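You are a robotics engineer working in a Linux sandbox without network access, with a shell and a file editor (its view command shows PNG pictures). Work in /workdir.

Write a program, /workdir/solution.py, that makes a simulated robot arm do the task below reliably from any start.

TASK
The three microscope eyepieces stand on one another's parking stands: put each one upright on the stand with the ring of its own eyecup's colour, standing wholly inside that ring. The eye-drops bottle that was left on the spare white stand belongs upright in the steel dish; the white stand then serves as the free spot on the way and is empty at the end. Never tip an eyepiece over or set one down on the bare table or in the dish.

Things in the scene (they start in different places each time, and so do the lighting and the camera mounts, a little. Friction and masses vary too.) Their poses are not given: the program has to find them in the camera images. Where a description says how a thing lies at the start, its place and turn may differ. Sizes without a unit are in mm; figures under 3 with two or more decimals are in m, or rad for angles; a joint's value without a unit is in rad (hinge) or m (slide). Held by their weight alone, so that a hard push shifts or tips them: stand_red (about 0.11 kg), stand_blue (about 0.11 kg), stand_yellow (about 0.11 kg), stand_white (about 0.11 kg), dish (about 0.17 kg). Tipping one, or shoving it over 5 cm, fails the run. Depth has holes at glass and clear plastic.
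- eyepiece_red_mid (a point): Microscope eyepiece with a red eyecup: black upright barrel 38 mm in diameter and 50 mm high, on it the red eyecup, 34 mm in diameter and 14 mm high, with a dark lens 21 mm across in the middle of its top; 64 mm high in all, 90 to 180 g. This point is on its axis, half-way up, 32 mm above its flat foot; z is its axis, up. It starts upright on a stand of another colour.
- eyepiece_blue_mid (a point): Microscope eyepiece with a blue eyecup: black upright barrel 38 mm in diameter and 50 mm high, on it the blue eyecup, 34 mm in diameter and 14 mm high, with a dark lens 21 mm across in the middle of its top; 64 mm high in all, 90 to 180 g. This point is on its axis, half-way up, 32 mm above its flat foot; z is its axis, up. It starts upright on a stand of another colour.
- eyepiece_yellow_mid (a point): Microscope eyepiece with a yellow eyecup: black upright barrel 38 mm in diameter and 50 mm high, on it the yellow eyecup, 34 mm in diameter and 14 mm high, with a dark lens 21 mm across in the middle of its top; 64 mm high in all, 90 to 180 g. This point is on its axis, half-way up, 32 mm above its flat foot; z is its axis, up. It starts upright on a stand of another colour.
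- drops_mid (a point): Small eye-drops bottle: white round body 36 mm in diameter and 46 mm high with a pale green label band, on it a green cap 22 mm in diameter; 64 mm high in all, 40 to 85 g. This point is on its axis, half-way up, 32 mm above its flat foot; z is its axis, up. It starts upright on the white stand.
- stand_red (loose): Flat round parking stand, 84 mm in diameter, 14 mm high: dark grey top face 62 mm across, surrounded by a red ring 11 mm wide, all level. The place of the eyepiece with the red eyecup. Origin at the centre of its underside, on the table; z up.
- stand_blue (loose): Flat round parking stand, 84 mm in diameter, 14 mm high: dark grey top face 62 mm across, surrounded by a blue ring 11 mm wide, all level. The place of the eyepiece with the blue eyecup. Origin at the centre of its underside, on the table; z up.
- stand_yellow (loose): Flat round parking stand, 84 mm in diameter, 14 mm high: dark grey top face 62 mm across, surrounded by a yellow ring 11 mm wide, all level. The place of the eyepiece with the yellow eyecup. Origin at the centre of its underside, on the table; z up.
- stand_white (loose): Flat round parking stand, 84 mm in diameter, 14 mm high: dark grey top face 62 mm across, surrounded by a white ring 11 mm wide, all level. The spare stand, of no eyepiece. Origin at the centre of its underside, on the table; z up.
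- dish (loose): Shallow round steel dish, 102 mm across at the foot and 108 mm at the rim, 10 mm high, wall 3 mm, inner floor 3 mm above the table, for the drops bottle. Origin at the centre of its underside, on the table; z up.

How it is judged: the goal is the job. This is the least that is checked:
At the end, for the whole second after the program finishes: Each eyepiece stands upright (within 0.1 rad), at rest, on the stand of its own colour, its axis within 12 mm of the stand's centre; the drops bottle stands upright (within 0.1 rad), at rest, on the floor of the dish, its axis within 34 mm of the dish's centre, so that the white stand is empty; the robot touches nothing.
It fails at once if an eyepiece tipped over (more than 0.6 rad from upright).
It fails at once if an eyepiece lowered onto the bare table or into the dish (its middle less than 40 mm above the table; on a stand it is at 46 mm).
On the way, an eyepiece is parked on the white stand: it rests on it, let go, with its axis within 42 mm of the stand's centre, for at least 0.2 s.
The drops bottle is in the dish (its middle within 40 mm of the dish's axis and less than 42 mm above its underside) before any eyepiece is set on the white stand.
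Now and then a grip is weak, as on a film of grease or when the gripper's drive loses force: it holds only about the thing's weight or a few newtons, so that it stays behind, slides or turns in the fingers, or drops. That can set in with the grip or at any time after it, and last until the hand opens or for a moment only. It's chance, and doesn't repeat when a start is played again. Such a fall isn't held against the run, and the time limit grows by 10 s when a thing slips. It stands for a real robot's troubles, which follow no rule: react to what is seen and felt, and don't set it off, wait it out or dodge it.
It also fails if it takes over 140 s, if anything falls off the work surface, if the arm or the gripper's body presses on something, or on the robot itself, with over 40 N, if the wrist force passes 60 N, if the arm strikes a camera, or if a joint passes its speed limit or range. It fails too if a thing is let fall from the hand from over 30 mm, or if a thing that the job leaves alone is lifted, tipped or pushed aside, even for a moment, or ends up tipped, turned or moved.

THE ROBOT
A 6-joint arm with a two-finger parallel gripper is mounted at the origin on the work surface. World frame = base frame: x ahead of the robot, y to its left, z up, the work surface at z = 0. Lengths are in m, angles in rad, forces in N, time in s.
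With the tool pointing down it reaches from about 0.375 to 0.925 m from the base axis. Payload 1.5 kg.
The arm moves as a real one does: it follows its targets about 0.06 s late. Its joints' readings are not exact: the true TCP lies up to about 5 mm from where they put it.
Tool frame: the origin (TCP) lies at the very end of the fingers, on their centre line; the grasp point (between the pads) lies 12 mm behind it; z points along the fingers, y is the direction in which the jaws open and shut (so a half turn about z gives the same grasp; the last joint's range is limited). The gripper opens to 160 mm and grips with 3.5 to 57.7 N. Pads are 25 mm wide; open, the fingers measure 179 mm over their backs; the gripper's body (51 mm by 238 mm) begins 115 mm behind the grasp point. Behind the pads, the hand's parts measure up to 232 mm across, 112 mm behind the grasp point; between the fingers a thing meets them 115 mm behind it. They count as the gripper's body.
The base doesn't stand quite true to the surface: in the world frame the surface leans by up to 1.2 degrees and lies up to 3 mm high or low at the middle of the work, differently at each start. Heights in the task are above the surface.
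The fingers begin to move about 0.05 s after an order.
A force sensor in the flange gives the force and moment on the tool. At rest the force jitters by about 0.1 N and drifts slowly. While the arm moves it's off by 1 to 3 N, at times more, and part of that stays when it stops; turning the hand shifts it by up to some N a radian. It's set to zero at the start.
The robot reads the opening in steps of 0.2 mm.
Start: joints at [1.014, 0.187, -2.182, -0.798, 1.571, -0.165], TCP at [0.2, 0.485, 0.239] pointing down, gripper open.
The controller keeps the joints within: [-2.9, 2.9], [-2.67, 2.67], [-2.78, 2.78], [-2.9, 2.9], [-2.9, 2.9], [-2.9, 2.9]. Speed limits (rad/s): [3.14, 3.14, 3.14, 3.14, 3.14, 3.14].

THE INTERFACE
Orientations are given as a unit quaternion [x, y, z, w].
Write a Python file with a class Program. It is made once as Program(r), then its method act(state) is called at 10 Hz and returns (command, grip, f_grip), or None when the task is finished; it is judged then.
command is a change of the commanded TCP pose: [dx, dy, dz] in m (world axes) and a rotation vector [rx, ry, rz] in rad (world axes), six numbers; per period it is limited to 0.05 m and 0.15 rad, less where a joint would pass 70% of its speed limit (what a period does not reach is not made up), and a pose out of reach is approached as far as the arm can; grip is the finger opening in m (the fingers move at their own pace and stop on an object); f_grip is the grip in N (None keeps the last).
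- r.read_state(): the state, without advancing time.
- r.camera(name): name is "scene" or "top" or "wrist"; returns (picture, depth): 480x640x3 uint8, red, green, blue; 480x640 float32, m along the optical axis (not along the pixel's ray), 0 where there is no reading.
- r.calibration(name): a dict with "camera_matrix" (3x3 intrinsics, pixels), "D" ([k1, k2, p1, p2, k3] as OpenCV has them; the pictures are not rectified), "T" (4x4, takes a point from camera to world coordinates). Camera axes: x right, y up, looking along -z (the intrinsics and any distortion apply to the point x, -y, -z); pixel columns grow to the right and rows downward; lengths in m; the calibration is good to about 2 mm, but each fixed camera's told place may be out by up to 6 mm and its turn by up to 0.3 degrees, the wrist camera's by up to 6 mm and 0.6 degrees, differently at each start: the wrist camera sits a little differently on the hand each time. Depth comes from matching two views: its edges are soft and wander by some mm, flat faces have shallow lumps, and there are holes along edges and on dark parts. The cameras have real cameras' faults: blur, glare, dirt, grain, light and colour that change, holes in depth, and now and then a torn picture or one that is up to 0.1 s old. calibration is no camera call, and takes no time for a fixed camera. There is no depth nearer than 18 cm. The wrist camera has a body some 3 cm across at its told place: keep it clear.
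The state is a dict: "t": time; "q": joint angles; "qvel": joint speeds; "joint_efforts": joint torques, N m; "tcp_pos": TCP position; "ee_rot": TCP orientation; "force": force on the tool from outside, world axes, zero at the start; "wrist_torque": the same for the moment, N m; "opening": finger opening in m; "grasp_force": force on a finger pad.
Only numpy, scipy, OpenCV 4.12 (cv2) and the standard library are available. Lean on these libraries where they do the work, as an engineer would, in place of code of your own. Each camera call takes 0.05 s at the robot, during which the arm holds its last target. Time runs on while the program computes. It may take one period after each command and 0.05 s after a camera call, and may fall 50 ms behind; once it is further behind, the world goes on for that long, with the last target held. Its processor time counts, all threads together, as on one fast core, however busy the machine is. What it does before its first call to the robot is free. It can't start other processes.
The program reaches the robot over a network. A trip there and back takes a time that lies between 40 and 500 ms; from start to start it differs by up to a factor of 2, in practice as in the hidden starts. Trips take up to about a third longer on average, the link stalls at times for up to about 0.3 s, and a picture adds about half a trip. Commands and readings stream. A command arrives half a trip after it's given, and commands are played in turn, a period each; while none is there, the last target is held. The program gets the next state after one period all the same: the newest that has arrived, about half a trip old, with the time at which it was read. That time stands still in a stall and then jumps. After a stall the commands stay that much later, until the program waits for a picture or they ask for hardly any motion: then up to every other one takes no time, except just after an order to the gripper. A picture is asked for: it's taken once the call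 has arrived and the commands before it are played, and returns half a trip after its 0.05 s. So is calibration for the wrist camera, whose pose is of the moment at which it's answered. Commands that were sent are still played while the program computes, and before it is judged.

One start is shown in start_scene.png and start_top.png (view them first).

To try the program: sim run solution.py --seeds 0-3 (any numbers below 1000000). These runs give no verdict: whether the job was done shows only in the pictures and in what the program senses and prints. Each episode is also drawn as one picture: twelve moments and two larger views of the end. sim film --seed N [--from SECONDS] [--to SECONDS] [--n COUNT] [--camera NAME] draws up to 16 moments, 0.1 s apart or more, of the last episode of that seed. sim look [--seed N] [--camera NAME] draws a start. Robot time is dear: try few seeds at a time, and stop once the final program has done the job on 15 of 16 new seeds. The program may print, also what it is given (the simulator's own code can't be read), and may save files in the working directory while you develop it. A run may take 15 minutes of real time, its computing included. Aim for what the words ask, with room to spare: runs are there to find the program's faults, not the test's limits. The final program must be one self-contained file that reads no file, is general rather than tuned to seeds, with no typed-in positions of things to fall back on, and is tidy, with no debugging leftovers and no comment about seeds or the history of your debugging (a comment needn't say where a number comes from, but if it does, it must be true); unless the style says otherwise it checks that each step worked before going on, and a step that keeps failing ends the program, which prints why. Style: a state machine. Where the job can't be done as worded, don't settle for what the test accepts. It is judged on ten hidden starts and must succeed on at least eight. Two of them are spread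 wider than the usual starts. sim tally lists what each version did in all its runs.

View /workdir/start_scene.png

View /workdir/start_top.png

```bash
cd /workdir; ls -la; sim --help; sim run --help; nproc; python3 -c "import cv2,scipy,numpy;print(cv2.__version__,scipy.__version__,numpy.__version__)"
```

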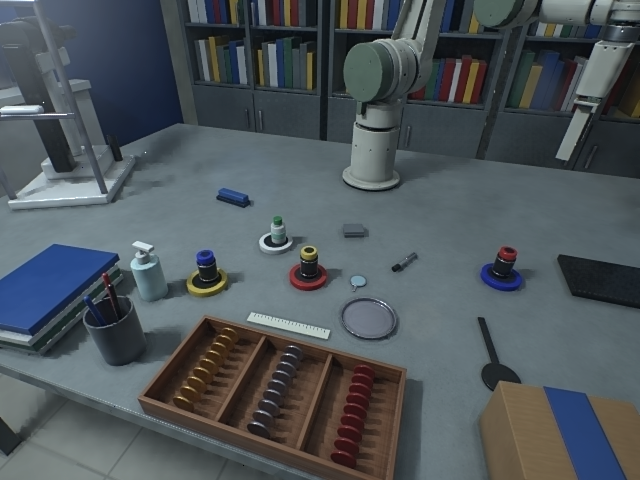

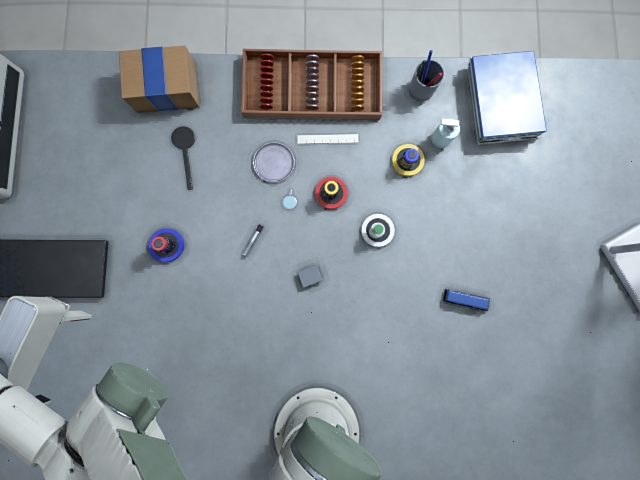

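```text
total 680
drwxr-xr-x  3 agent agent   4096 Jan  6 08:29 .
drwxr-xr-x 23 root  root    4096 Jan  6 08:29 ..
drwxr-xr-x  2 agent agent   4096 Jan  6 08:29 pics
-rw-r--r--  1 agent agent 360192 Jan  1  1970 start_scene.png
-rw-r--r--  1 agent agent 323506 Jan  1  1970 start_top.png
usage: sim [-h] {run,look,film,tally} ...

positional arguments:
  {run,look,film,tally}

options:
  -h, --help            show this help message and exit
usage: sim run [-h] [--seeds SEEDS] [--film] program

positional arguments:
  program

options:
  -h, --help     show this help message and exit
  --seeds SEEDS
  --film
4
4.12.0 1.16.1 2.3.5
```

```bash
cd /workdir; sim look --help; sim film --help; for s in 1 2 3 4 5 6; do sim look --seed $s --camera top; done; sim look --seed 1 --camera wrist; ls pics; sim tally
```

```text
usage: sim look [-h] [--seed SEED] [--camera CAMERA]

options:
  -h, --help       show this help message and exit
  --seed SEED
  --camera CAMERA
usage: sim film [-h] [--seed SEED] [--from START] [--to STOP] [--n N]
                [--camera CAMERA]

options:
  -h, --help       show this help message and exit
  --seed SEED
  --from START
  --to STOP
  --n N
  --camera CAMERA
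picture: /workdir/pics/look_1.png
picture: /workdir/pics/look_2.png
picture: /workdir/pics/look_3.png
picture: /workdir/pics/look_4.png
picture: /workdir/pics/look_5.png
picture: /workdir/pics/look_6.png
picture: /workdir/pics/look_7.png
look_1.png
look_2.png
look_3.png
look_4.png
look_5.png
look_6.png
look_7.png
no runs yet
```

```bash
cd /workdir; python3 -c "
import cv2,numpy as np
I=[cv2.imread(f'pics/look_{i}.png') for i in range(1,8)]
print([i.shape for i in I])
cv2.imwrite('m.png',np.vstack([np.hstack(I[0:2]),np.hstack(I[2:4]),np.hstack(I[4:6])]))"
```

View /workdir/m.png

View /workdir/pics/look_7.png

```text
[(480, 640, 3), (480, 640, 3), (480, 640, 3), (480, 640, 3), (480, 640, 3), (480, 640, 3), (480, 640, 3)]
```

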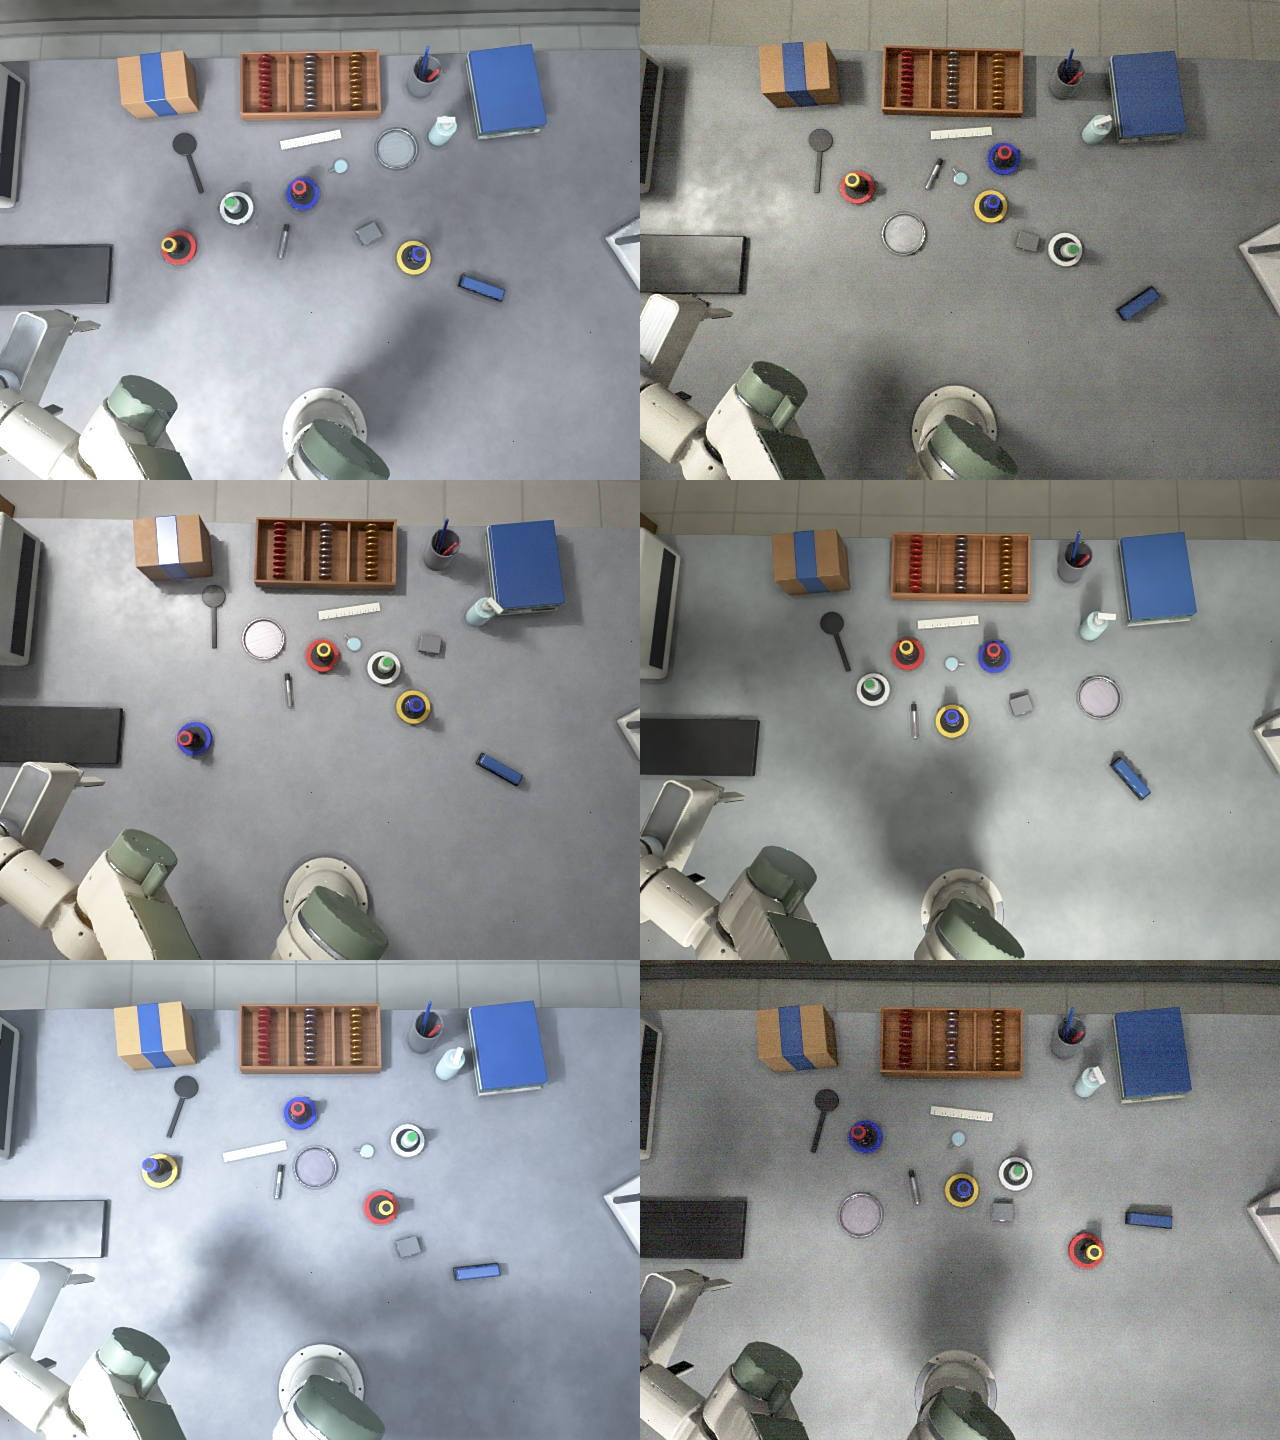

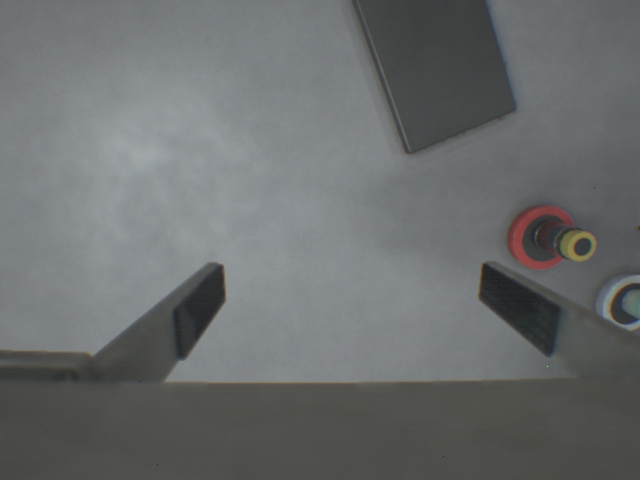

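```bash
cd /workdir; mkdir -p data; cat > probe.py <<'E'
import numpy as np, pickle, time, os
from scipy.spatial.transform import Rotation as R
class Program:
    def __init__(s,r):
        s.r=r; s.shots=[]; s.log=[]; s.g=s.run(); s.n=len(os.listdir('data'))
        s.tag='%d_%d'%(s.n,os.getpid())
    def shot(s,n):
        im,d=s.r.camera(n); c=s.r.calibration(n); st=s.r.read_state()
        s.shots.append((n,im,d,c,st,s.st)); print(n,s.st['t'],st['t'])
    def move(s,p,rz,g,v=0.03):
        p=np.array(p); n=int(max(np.linalg.norm(p-s.p)/v,abs(rz)/0.1)*1.5)+2
        p0=s.p.copy(); last=0
        for i in range(1,n+1):
            u=i/n; u=u*u*(3-2*u); d=(p-p0)*(u-last)
            s.p=s.p+d
            yield (list(d)+[0,0,rz*(u-last)],g,None); last=u
        for i in range(8): yield ([0]*6,g,None)
    def run(s):
        print(s.st); s.p=np.array(s.st['tcp_pos'])
        for n in ['top','top','scene','wrist']: s.shot(n)
        for n in ['top','scene','wrist']: print(s.r.calibration(n))
        yield from s.move([0.55,0.15,0.2],-0.6,0.16)
        s.shot('wrist'); s.shot('top'); s.shot('scene')
        yield from s.move([0.55,-0.1,0.2],-0.4,0.08)
        s.shot('wrist')
        yield from s.move([0.55,-0.1,0.14],0,0.04)
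        s.shot('wrist')
        yield from s.move([0.55,0.05,0.14],0,0.08)
        s.shot('wrist')
        pickle.dump((s.shots,s.log),open('data/p%s.pkl'%s.tag,'wb'))
    def act(s,st):
        s.st=st
        c=next(s.g,None); s.log.append((st,s.p.copy()))
        return c
E
time sim run probe.py --seeds 1-2; ls data pics
```

```text
seed 1: ran (11.94 s)
  peaks (forces smoothed over 0.04 s; joint_speed as a share of its limit): {'wrist_N': 3.56, 'joint_speed': 0.22}
  printed:
    {'t': 0.0, 'q': array([ 1.0139566 ,  0.1923281 , -2.18959581, -0.79188864,  1.57097164,
           -0.16518351]), 'qvel': array([-0.00066732, -0.00053039,  0.00019699, -0.00127436,  0.00151093,
            0.0013117 ]), 'joint_efforts': array([-5.45500287e-01, -3.12647572e+01,  1.97380213e+01, -5.11049076e+00,
           -1.97564090e-02,  2.08424088e-02]), 'tcp_pos': array([0.19699486, 0.4798678 , 0.2310583 ]), 'ee_rot': array([ 0.83114182,  0.55597729, -0.0088021 ,  0.00388099]), 'force': array([0., 0., 0.]), 'wrist_torque': array([0.01419451, 0.00946246, 0.00534865]), 'grasp_force': 0.0, 'opening': 0.159874}
    top 0.0 0.1333
    top 0.0 0.2917
    scene 0.0 0.4583
    wrist 0.0 0.7083
    {'camera_matrix': array([[474.3,   0. , 326.2],
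           [  0. , 474.3, 212.1],
           [  0. ,   0. ,   1. ]]), 'D': array([ 0.16, -0.22,  0.  ,  0.  ,  0.  ]), 'T': array([[-2.00137936e-02,  9.90491246e-01, -1.36112229e-01,
             3.53605990e-01],
           [-9.99796965e-01, -2.01460604e-02,  4.05795079e-04,
            -5.45429340e-03],
           [-2.34018872e-03,  1.36092715e-01,  9.90693341e-01,
             1.21206041e+00],
           [ 0.00000000e+00,  0.00000000e+00,  0.00000000e+00,
             1.00000000e+00]])}
    {'camera_matrix': array([[348.66666667,   0.        , 319.83333333],
           [  0.        , 348.66666667, 239.83333333],
           [  0.        ,   0.        ,   1.        ]]), 'D': array([0., 0., 0., 0., 0.]), 'T': array([[-0.2075335 , -0.51535457,  0.83146829,  1.1527908 ],
           [ 0.97817148, -0.11845736,  0.17072908,  0.13669392],
           [ 0.01050753,  0.84875057,  0.52868901,  0.45806161],
           [ 0.        ,  0.        ,  0.        ,  1.        ]])}
    {'camera_matrix': array([[333.73333333,   0.        , 319.5       ],
           [  0.        , 338.46666667, 239.5       ],
           [  0.        ,   0.        ,   1.        ]]), 'D': array([-0.0428, -0.001 ,  0.    ,  0.    ,  0.    ]), 'T': array([[ 0.92445467,  0.37044816,  0.09028687,  0.20206039],
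           [-0.38127768,  0.90017936,  0.21048623,  0.55313978],
           [-0.00330015, -0.22900935,  0.97341863,  0.42829422],
           [ 0.        ,  0.        ,  0.        ,  1.        ]])}
    wrist 4.1917 4.4417
    top 4.1917 4.6
    scene 4.1917 4.7667
    wrist 6.9667 7.2083
    wrist 8.4083 8.6583
    wrist 10.3583 10.6083
seed 2: ran (11.85 s)
  peaks (forces smoothed over 0.04 s; joint_speed as a share of its limit): {'wrist_N': 2.66, 'joint_speed': 0.19}
  printed:
    {'t': 0.0, 'q': array([ 1.01382814,  0.19249786, -2.18940264, -0.79190177,  1.57081918,
           -0.16515693]), 'qvel': array([-0.00072985, -0.00167203,  0.00284669, -0.00084145,  0.0005879 ,
           -0.00132679]), 'joint_efforts': array([ 6.16345984e-02, -3.22688953e+01,  1.93224266e+01, -5.07843859e+00,
           -8.62060998e-03, -1.60115312e-02]), 'tcp_pos': array([0.19713754, 0.47989326, 0.23105738]), 'ee_rot': array([ 0.83118465,  0.55591356, -0.00875427,  0.00394249]), 'force': array([0., 0., 0.]), 'wrist_torque': array([-0.0002179 ,  0.00206215,  0.00155506]), 'grasp_force': 0.0, 'opening': 0.159874}
    top 0.0 0.1167
    top 0.0 0.2667
    scene 0.0 0.4167
    wrist 0.0 0.6333
    {'camera_matrix': array([[474.3,   0. , 326.2],
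           [  0. , 474.3, 212.1],
           [  0. ,   0. ,   1. ]]), 'D': array([ 0.16, -0.22,  0.  ,  0.  ,  0.  ]), 'T': array([[ 0.01440619,  0.98835732, -0.15146703,  0.34070352],
           [-0.99980826,  0.01624804,  0.01092939, -0.0066756 ],
           [ 0.01326318,  0.15128054,  0.98840188,  1.21376115],
           [ 0.        ,  0.        ,  0.        ,  1.        ]])}
    {'camera_matrix': array([[348.66666667,   0.        , 319.83333333],
           [  0.        , 348.66666667, 239.83333333],
           [  0.        ,   0.        ,   1.        ]]), 'D': array([0., 0., 0., 0., 0.]), 'T': array([[-0.26193656, -0.5429381 ,  0.79787685,  1.15989471],
           [ 0.9650601 , -0.14140668,  0.22059726,  0.15688788],
           [-0.00694554,  0.8277816 ,  0.56100747,  0.49717507],
           [ 0.        ,  0.        ,  0.        ,  1.        ]])}
    {'camera_matrix': array([[333.73333333,   0.        , 319.5       ],
           [  0.        , 338.46666667, 239.5       ],
           [  0.        ,   0.        ,   1.        ]]), 'D': array([-0.0428, -0.001 ,  0.    ,  0.    ,  0.    ]), 'T': array([[ 0.92439219,  0.37063683,  0.09015217,  0.2022103 ],
           [-0.38143029,  0.90013314,  0.21040738,  0.55317789],
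           [-0.00316423, -0.22888571,  0.97344816,  0.42833273],
           [ 0.        ,  0.        ,  0.        ,  1.        ]])}
    wrist 4.1 4.3333
    top 4.1 4.4833
    scene 4.1 4.6333
    wrist 6.8333 7.0583
    wrist 8.3583 8.5917
    wrist 10.2917 10.5167
seed 1 drawn, picture: /workdir/pics/film_2_1.png
seed 2 drawn, picture: /workdir/pics/film_2_2.png
2 run
data:
p0_1284.pkl
p0_1285.pkl

pics:
film_2_1.png
film_2_2.png
look_1.png
look_2.png
look_3.png
look_4.png
look_5.png
look_6.png
look_7.png

real	0m12.992s
user	0m0.028s
sys	0m0.004s
```

```bash
cd /workdir; cat > v.py <<'E'
import pickle,cv2,numpy as np,sys
from scipy.spatial.transform import Rotation as R
np.set_printoptions(precision=4,suppress=True,linewidth=160)
shots,log=pickle.load(open(sys.argv[1],'rb'))
rows=[]
for n,im,d,c,st,st0 in shots:
    K=c['camera_matrix'];T=c['T']
    u,v=np.meshgrid(np.arange(640.),np.arange(480.))
    x=cv2.undistortPoints(np.stack([u,v],-1).reshape(-1,1,2),K,c['D']).reshape(480,640,2)
    P=np.stack([x[...,0]*d,-x[...,1]*d,-d],-1)@T[:3,:3].T+T[:3,3]
    h=cv2.applyColorMap(np.clip((P[...,2]+.02)/.12*255,0,255).astype(np.uint8),cv2.COLORMAP_JET);h[d==0]=0
    rows.append(np.hstack([im[...,::-1],h]))
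    if n=='wrist':
        H=np.eye(4);H[:3,:3]=R.from_quat(st['ee_rot']).as_matrix();H[:3,3]=st['tcp_pos'];print(np.linalg.inv(H)@T, st['q'])
cv2.imwrite('a.png',np.vstack([rows[i] for i in (0,2,4)]));cv2.imwrite('b.png',np.vstack(rows[7:]))
for st,p in log: print(round(st['t'],2),st['tcp_pos'],p-st['tcp_pos'],st['force'],round(st['opening'],4),R.from_quat(st['ee_rot']).as_euler('xyz'))
E
python3 v.py data/p0_1284.pkl
```

View /workdir/a.png

View /workdir/b.png

View /workdir/pics/film_2_1.png

```text
[[ 0.0004  0.9777  0.2102  0.066 ]
 [ 1.     -0.0004 -0.0002 -0.0239]
 [-0.0001  0.2102 -0.9777 -0.1986]
 [ 0.      0.      0.      1.    ]] [ 1.014   0.1923 -2.1897 -0.7917  1.571  -0.1652]
[[ 0.0005  0.9777  0.2101  0.066 ]
 [ 1.     -0.0005 -0.0002 -0.024 ]
 [-0.0001  0.2101 -0.9777 -0.1986]
 [ 0.      0.      0.      1.    ]] [ 0.123   0.3474 -2.0802 -0.8565  1.5709 -0.4562]
[[ 0.0004  0.9777  0.2102  0.066 ]
 [ 1.     -0.0004 -0.0002 -0.0239]
 [-0.0001  0.2102 -0.9777 -0.1986]
 [ 0.      0.      0.      1.    ]] [-0.3237  0.3231 -2.1196 -0.8718  1.5708 -0.5028]
[[ 0.0005  0.9777  0.2101  0.066 ]
 [ 1.     -0.0005 -0.0002 -0.0239]
 [-0.0001  0.2101 -0.9777 -0.1986]
 [ 0.      0.      0.      1.    ]] [-0.3235  0.4625 -2.1771 -1.0706  1.5708 -0.5027]
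[[ 0.0005  0.9777  0.2102  0.066 ]
 [ 1.     -0.0005 -0.0002 -0.0239]
 [-0.0001  0.2102 -0.9777 -0.1986]
 [ 0.      0.      0.      1.    ]] [-0.0566  0.4564 -2.1933 -1.0789  1.5707 -0.2351]
0.0 [0.197  0.4799 0.2311] [ 0.0015 -0.0014 -0.0001] [0. 0. 0.] 0.1599 [-3.1383  0.0189  1.1792]
0.89 [0.1969 0.4798 0.2309] [ 0.006  -0.0055 -0.0004] [-0.1154  0.1936 -0.473 ] 0.1599 [-3.1382  0.0193  1.1792]
0.99 [0.1979 0.4795 0.2313] [ 0.0121 -0.0118 -0.0014] [-0.3414  0.1444 -0.9019] 0.1599 [-3.1383  0.0182  1.1781]
1.09 [0.2031 0.4784 0.2342] [ 0.0164 -0.0196 -0.0051] [-0.5312  0.5435  0.352 ] 0.1599 [-3.1398  0.0099  1.172 ]
1.19 [0.2107 0.4734 0.2355] [ 0.0205 -0.0254 -0.0074] [-0.6288  0.191  -0.4906] 0.1599 [-3.1406  0.0053  1.1604]
1.29 [0.2202 0.4651 0.2355] [ 0.0245 -0.0299 -0.0086] [-0.321   0.159   1.1427] 0.1599 [-3.1411  0.0034  1.1444]
1.39 [0.2319 0.4549 0.2351] [ 0.0281 -0.0339 -0.0096] [ 0.7611  0.2589 -0.1227] 0.1599 [-3.1415  0.0019  1.1249]
1.49 [0.2451 0.4425 0.2341] [ 0.0316 -0.0371 -0.01  ] [-0.4019  0.3899  0.2119] 0.1599 [-3.1415  0.0018  1.1023]
1.58 [0.2587 0.4298 0.2329] [ 0.0359 -0.0411 -0.0104] [-0.9147  1.1089 -1.393 ] 0.1599 [-3.1413  0.0018  1.0792]
1.69 [0.2764 0.4133 0.2315] [ 0.037  -0.0423 -0.0107] [-0.761  -0.2134 -0.3296] 0.1599 [-3.1414  0.0014  1.0489]
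1.79 [0.294  0.3968 0.2299] [ 0.039  -0.0441 -0.0109] [-2.25    1.3465  0.27  ] 0.1599 [-3.1414  0.0013  1.0189]
1.88 [0.3111 0.3809 0.2285] [ 0.0421 -0.0469 -0.0112] [-1.4593  1.0479  1.3576] 0.1599 [-3.1412  0.0012  0.9898]
1.99 [0.3322 0.3612 0.2272] [ 0.0413 -0.0463 -0.0117] [-1.3563  0.3753 -0.1012] 0.1599 [-3.1416  0.0002  0.9539]
2.08 [0.3506 0.3442 0.2259] [ 0.0432 -0.0483 -0.0121] [-0.0256  1.523  -0.4347] 0.1599 [ 3.1414 -0.0004  0.9227]
2.18 [0.3702 0.3248 0.2235] [ 0.0437 -0.0477 -0.0115] [-0.5057  0.9121 -0.878 ] 0.1599 [-3.1412  0.0009  0.8881]
2.29 [0.3918 0.3041 0.2212] [ 0.0417 -0.0452 -0.0109] [0.2288 0.9707 0.6524] 0.1599 [-3.1409  0.0018  0.8506]
2.39 [0.4121 0.2853 0.2195] [ 0.0403 -0.0441 -0.0109] [-0.5037  0.6112  0.7972] 0.1599 [-3.141   0.0015  0.8161]
2.49 [0.4318 0.2669 0.2176] [ 0.0385 -0.0424 -0.0106] [-1.1744  0.9895 -0.4614] 0.1599 [-3.141   0.0018  0.7825]
2.59 [0.4507 0.249  0.2158] [ 0.0363 -0.0401 -0.0103] [-1.5527  1.317  -0.5065] 0.1599 [-3.1408  0.0021  0.75  ]
2.68 [0.4677 0.2334 0.2145] [ 0.0346 -0.0388 -0.0103] [-1.6537 -1.2436  0.4873] 0.1599 [-3.1412  0.0014  0.7214]
2.79 [0.4864 0.2163 0.213 ] [ 0.0294 -0.0344 -0.01  ] [-2.0255  0.0229  0.891 ] 0.1599 [3.1416 0.0005 0.6901]
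2.88 [0.5007 0.2027 0.2115] [ 0.0268 -0.0317 -0.0096] [-2.7996 -0.104  -0.0269] 0.1599 [-3.1415  0.001   0.6655]
2.99 [0.5159 0.1885 0.2101] [ 0.0211 -0.0264 -0.0089] [-2.8249 -0.9722 -0.7318] 0.1599 [-3.1414  0.0013  0.6397]
3.09 [0.5283 0.1776 0.2092] [ 0.0157 -0.022  -0.0086] [-2.5155 -0.3943 -1.8219] 0.1599 [-3.1415  0.0009  0.6197]
3.19 [0.5385 0.1686 0.2084] [ 0.01   -0.0172 -0.0082] [-1.7974 -1.1306 -1.2508] 0.1599 [3.1415 0.0007 0.6034]
3.29 [0.546  0.1618 0.2077] [ 0.004  -0.0118 -0.0077] [-1.8446 -0.2341 -0.8391] 0.1599 [3.1415 0.0007 0.5909]
3.39 [0.551  0.1572 0.2074] [-0.001  -0.0072 -0.0074] [-2.3374 -1.2567 -0.2527] 0.1599 [3.1414 0.0007 0.5827]
3.49 [0.5532 0.1554 0.2072] [-0.0032 -0.0054 -0.0072] [-2.0477 -0.9029 -0.5315] 0.1599 [-3.1416  0.0004  0.5792]
3.59 [0.5533 0.1555 0.2073] [-0.0033 -0.0055 -0.0073] [-2.1018 -0.1036 -0.7242] 0.1599 [-3.1414  0.0003  0.5793]
3.69 [0.5533 0.1554 0.2073] [-0.0033 -0.0054 -0.0073] [-2.1391 -0.6007 -0.7007] 0.1599 [-3.1415  0.0003  0.5791]
3.79 [0.5533 0.1554 0.2073] [-0.0033 -0.0054 -0.0073] [-2.051   0.1483 -0.8495] 0.1599 [-3.1414  0.0002  0.5792]
3.89 [0.5533 0.1554 0.2073] [-0.0033 -0.0054 -0.0073] [-2.0925 -0.1014 -0.7124] 0.1599 [-3.1413  0.0003  0.5792]
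3.99 [0.5533 0.1554 0.2073] [-0.0033 -0.0054 -0.0073] [-2.3167 -0.0692 -0.6613] 0.1599 [-3.1414  0.0003  0.5792]
4.09 [0.5533 0.1554 0.2073] [-0.0033 -0.0054 -0.0073] [-2.3254  0.3146 -0.8827] 0.1599 [-3.1413  0.0003  0.5792]
4.19 [0.5533 0.1555 0.2073] [-0.0033 -0.0091 -0.0073] [-2.426   0.0039 -0.7387] 0.1599 [-3.1413  0.0003  0.5792]
4.87 [0.5533 0.1554 0.2073] [-0.0033 -0.0193 -0.0073] [-2.1988 -0.0848 -0.8746] 0.1599 [-3.1413  0.0003  0.5792]
4.97 [0.5535 0.1536 0.2075] [-0.0035 -0.0331 -0.0075] [-2.4785 -1.0452 -0.4283] 0.1518 [-3.1411 -0.      0.5761]
5.07 [0.5532 0.1451 0.2074] [-0.0032 -0.0446 -0.0074] [-3.1785 -0.6501 -0.3042] 0.133 [-3.1408  0.0005  0.5626]
5.17 [0.5532 0.1299 0.2073] [-0.0032 -0.0528 -0.0073] [-2.9408 -0.4028  0.0529] 0.1129 [-3.1409  0.0005  0.5383]
5.27 [0.5533 0.1101 0.2075] [-0.0033 -0.0585 -0.0075] [-2.3166 -0.0999 -1.4424] 0.0926 [-3.1413  0.0004  0.5066]
5.37 [0.5533 0.0873 0.2075] [-0.0033 -0.0623 -0.0075] [-3.1428 -0.5423 -0.2462] 0.0816 [-3.1413  0.0003  0.47  ]
5.47 [0.5534 0.0621 0.2076] [-0.0034 -0.0637 -0.0076] [-3.1398 -0.2828 -0.3215] 0.0803 [-3.1414  0.0001  0.4296]
5.57 [0.5533 0.0355 0.2077] [-0.0033 -0.0626 -0.0077] [-0.4061  0.4922  0.7559] 0.0801 [-3.1414  0.      0.387 ]
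5.67 [0.5533 0.0087 0.2077] [-0.0033 -0.0591 -0.0077] [-2.6961 -1.1317 -0.6304] 0.0799 [-3.1415  0.      0.344 ]
5.77 [ 0.5531 -0.0173  0.2077] [-0.0031 -0.0532 -0.0077] [-3.2806  0.2239 -0.6842] 0.0799 [ 3.1415 -0.      0.3024]
5.87 [ 0.5528 -0.0412  0.208 ] [-0.0028 -0.045  -0.008 ] [-2.9931  0.0046 -0.4225] 0.0799 [ 3.141  -0.0008  0.2641]
5.97 [ 0.553  -0.0623  0.2083] [-0.003  -0.034  -0.0083] [-5.0376 -0.5284 -0.6608] 0.0799 [ 3.1404 -0.0016  0.2303]
6.07 [ 0.553  -0.0792  0.2082] [-0.003  -0.0208 -0.0082] [-3.0432 -1.1545  0.7392] 0.0799 [ 3.1405 -0.0013  0.2035]
6.17 [ 0.5531 -0.0904  0.2079] [-0.0031 -0.0096 -0.0079] [-3.8878 -1.1561 -0.2332] 0.0799 [ 3.1407 -0.0007  0.1857]
6.26 [ 0.5533 -0.095   0.2077] [-0.0033 -0.005  -0.0077] [-4.1895 -0.4916 -0.1865] 0.0799 [ 3.1407 -0.0002  0.1784]
6.36 [ 0.5533 -0.0951  0.2075] [-0.0033 -0.0049 -0.0075] [-4.2852  0.2342 -0.5328] 0.0799 [ 3.1416 -0.0001  0.1782]
6.47 [ 0.5533 -0.0949  0.2075] [-0.0033 -0.0051 -0.0075] [-4.2866  0.0738 -0.4376] 0.0799 [-3.1415 -0.0001  0.1786]
6.57 [ 0.5533 -0.0947  0.2075] [-0.0033 -0.0053 -0.0075] [-3.925   0.1329 -0.388 ] 0.0799 [-3.1416 -0.      0.1789]
6.67 [ 0.5534 -0.0946  0.2075] [-0.0034 -0.0054 -0.0075] [-4.0837 -0.088   0.2647] 0.0799 [ 3.1416 -0.0002  0.1791]
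6.77 [ 0.5535 -0.0946  0.2075] [-0.0035 -0.0054 -0.0075] [-3.9822 -0.1871  0.0179] 0.0799 [ 3.1415 -0.0001  0.1791]
6.87 [ 0.5535 -0.0946  0.2074] [-0.0035 -0.0054 -0.0074] [-3.8964  0.0913 -0.2859] 0.0799 [-3.1415  0.      0.1791]
6.97 [ 0.5534 -0.0946  0.2074] [-0.0034 -0.0054 -0.0168] [-3.6766  0.0171  0.0896] 0.0799 [-3.1415  0.0001  0.179 ]
7.31 [ 0.5535 -0.0946  0.2074] [-0.0035 -0.0054 -0.0374] [-3.8685  0.2266  0.2441] 0.0799 [-3.1416  0.0001  0.1791]
7.41 [ 0.5568 -0.0954  0.2044] [-0.0068 -0.0046 -0.055 ] [-3.0829 -1.0177  3.0386] 0.0718 [ 3.1373 -0.0087  0.1794]
7.51 [ 0.5572 -0.0953  0.1865] [-0.0072 -0.0047 -0.0465] [-2.5536 -1.3946  2.7382] 0.0531 [ 3.1372 -0.0093  0.1797]
7.61 [ 0.5536 -0.0943  0.1609] [-0.0036 -0.0057 -0.0209] [-4.1998  0.0337 -1.9008] 0.0417 [-3.1403  0.0014  0.1794]
7.71 [ 0.5504 -0.0938  0.1443] [-0.0004 -0.0062 -0.0043] [-5.2042 -0.7112 -2.4947] 0.0402 [-3.1357  0.011   0.1788]
7.81 [ 0.5515 -0.0942  0.1434] [-0.0015 -0.0058 -0.0034] [-5.5046 -0.8181 -0.7147] 0.0401 [-3.1377  0.0077  0.1789]
7.9 [ 0.5542 -0.0945  0.1477] [-0.0042 -0.0055 -0.0077] [-4.0366 -0.3485  0.3817] 0.0401 [ 3.1414 -0.0012  0.1795]
8.01 [ 0.5544 -0.0946  0.1486] [-0.0044 -0.0054 -0.0086] [-3.9092 -0.2899 -0.0331] 0.0401 [ 3.1407 -0.0025  0.1794]
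8.11 [ 0.5545 -0.0948  0.1487] [-0.0045 -0.0052 -0.0087] [-3.7219 -0.8358 -0.09  ] 0.0401 [ 3.1404 -0.0025  0.1792]
8.21 [ 0.5544 -0.0947  0.1487] [-0.0044 -0.0053 -0.0087] [-3.898  -0.1153 -0.3776] 0.0401 [ 3.1405 -0.0025  0.1793]
8.31 [ 0.5544 -0.0947  0.1487] [-0.0044 -0.0053 -0.0087] [-3.8662 -0.0864  0.1628] 0.0401 [ 3.1406 -0.0025  0.1794]
8.41 [ 0.5541 -0.0947  0.1484] [-0.0041 -0.0002 -0.0084] [-3.9588 -0.2555 -0.0794] 0.0401 [ 3.1407 -0.0019  0.1792]
8.76 [ 0.5539 -0.0946  0.1483] [-0.0039  0.0135 -0.0083] [-4.0458 -0.289   0.1005] 0.0401 [ 3.1409 -0.0015  0.1793]
8.86 [ 0.5535 -0.092   0.148 ] [-0.0035  0.0309 -0.008 ] [-4.1463 -1.8348  0.5162] 0.0482 [ 3.1407 -0.0003  0.1771]
8.96 [ 0.5533 -0.0805  0.1476] [-0.0033  0.043  -0.0076] [-4.7753 -1.0526 -0.6731] 0.0669 [3.141  0.0004 0.176 ]
9.06 [ 0.5533 -0.0609  0.1475] [-0.0033  0.0483 -0.0075] [-2.5636 -1.5374 -0.9285] 0.0782 [3.1415 0.0005 0.1774]
9.16 [ 0.5532 -0.0373  0.1475] [-0.0032  0.0485 -0.0075] [-3.8389 -0.7106  0.3715] 0.0798 [-3.1415  0.0004  0.1785]
9.26 [ 0.5532 -0.0122  0.1476] [-0.0032  0.0433 -0.0076] [-3.4831 -0.0194  0.095 ] 0.0799 [-3.1416  0.0003  0.1796]
9.35 [0.5531 0.0103 0.1476] [-0.0031  0.0345 -0.0076] [-4.235  -1.1034 -0.08  ] 0.0799 [-3.1413  0.0002  0.1805]
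9.46 [0.5526 0.0337 0.1478] [-0.0026  0.0163 -0.0078] [-4.4297  0.622  -1.378 ] 0.0799 [-3.1413 -0.0003  0.1816]
9.56 [0.5529 0.0492 0.1483] [-0.0029  0.0008 -0.0083] [-3.5053  0.4395  0.3411] 0.0799 [-3.1415 -0.0016  0.1822]
9.66 [0.5531 0.0561 0.148 ] [-0.0031 -0.0061 -0.008 ] [-4.2246 -0.5175  0.2023] 0.0799 [-3.1414 -0.0011  0.1821]
9.76 [0.5533 0.0562 0.1477] [-0.0033 -0.0062 -0.0077] [-4.2362 -0.5689  0.2624] 0.0799 [ 3.1414 -0.0004  0.1805]
9.86 [0.5533 0.0555 0.1475] [-0.0033 -0.0055 -0.0075] [-4.49   -0.6071 -0.1623] 0.0799 [3.1415 0.     0.1792]
9.96 [0.5534 0.0552 0.1475] [-0.0034 -0.0052 -0.0075] [-4.6088 -0.7362 -0.234 ] 0.0799 [3.1415 0.     0.1787]
10.06 [0.5535 0.0551 0.1475] [-0.0035 -0.0051 -0.0075] [-4.4473 -0.5894 -0.4315] 0.0799 [ 3.1415 -0.0001  0.1785]
10.16 [0.5535 0.0551 0.1475] [-0.0035 -0.0051 -0.0075] [-4.3421 -0.8725 -0.3853] 0.0799 [ 3.1415 -0.0001  0.1785]
10.26 [0.5535 0.0551 0.1475] [-0.0035 -0.0051 -0.0075] [-4.2132 -0.4525 -0.4287] 0.0799 [ 3.1415 -0.      0.1786]
```

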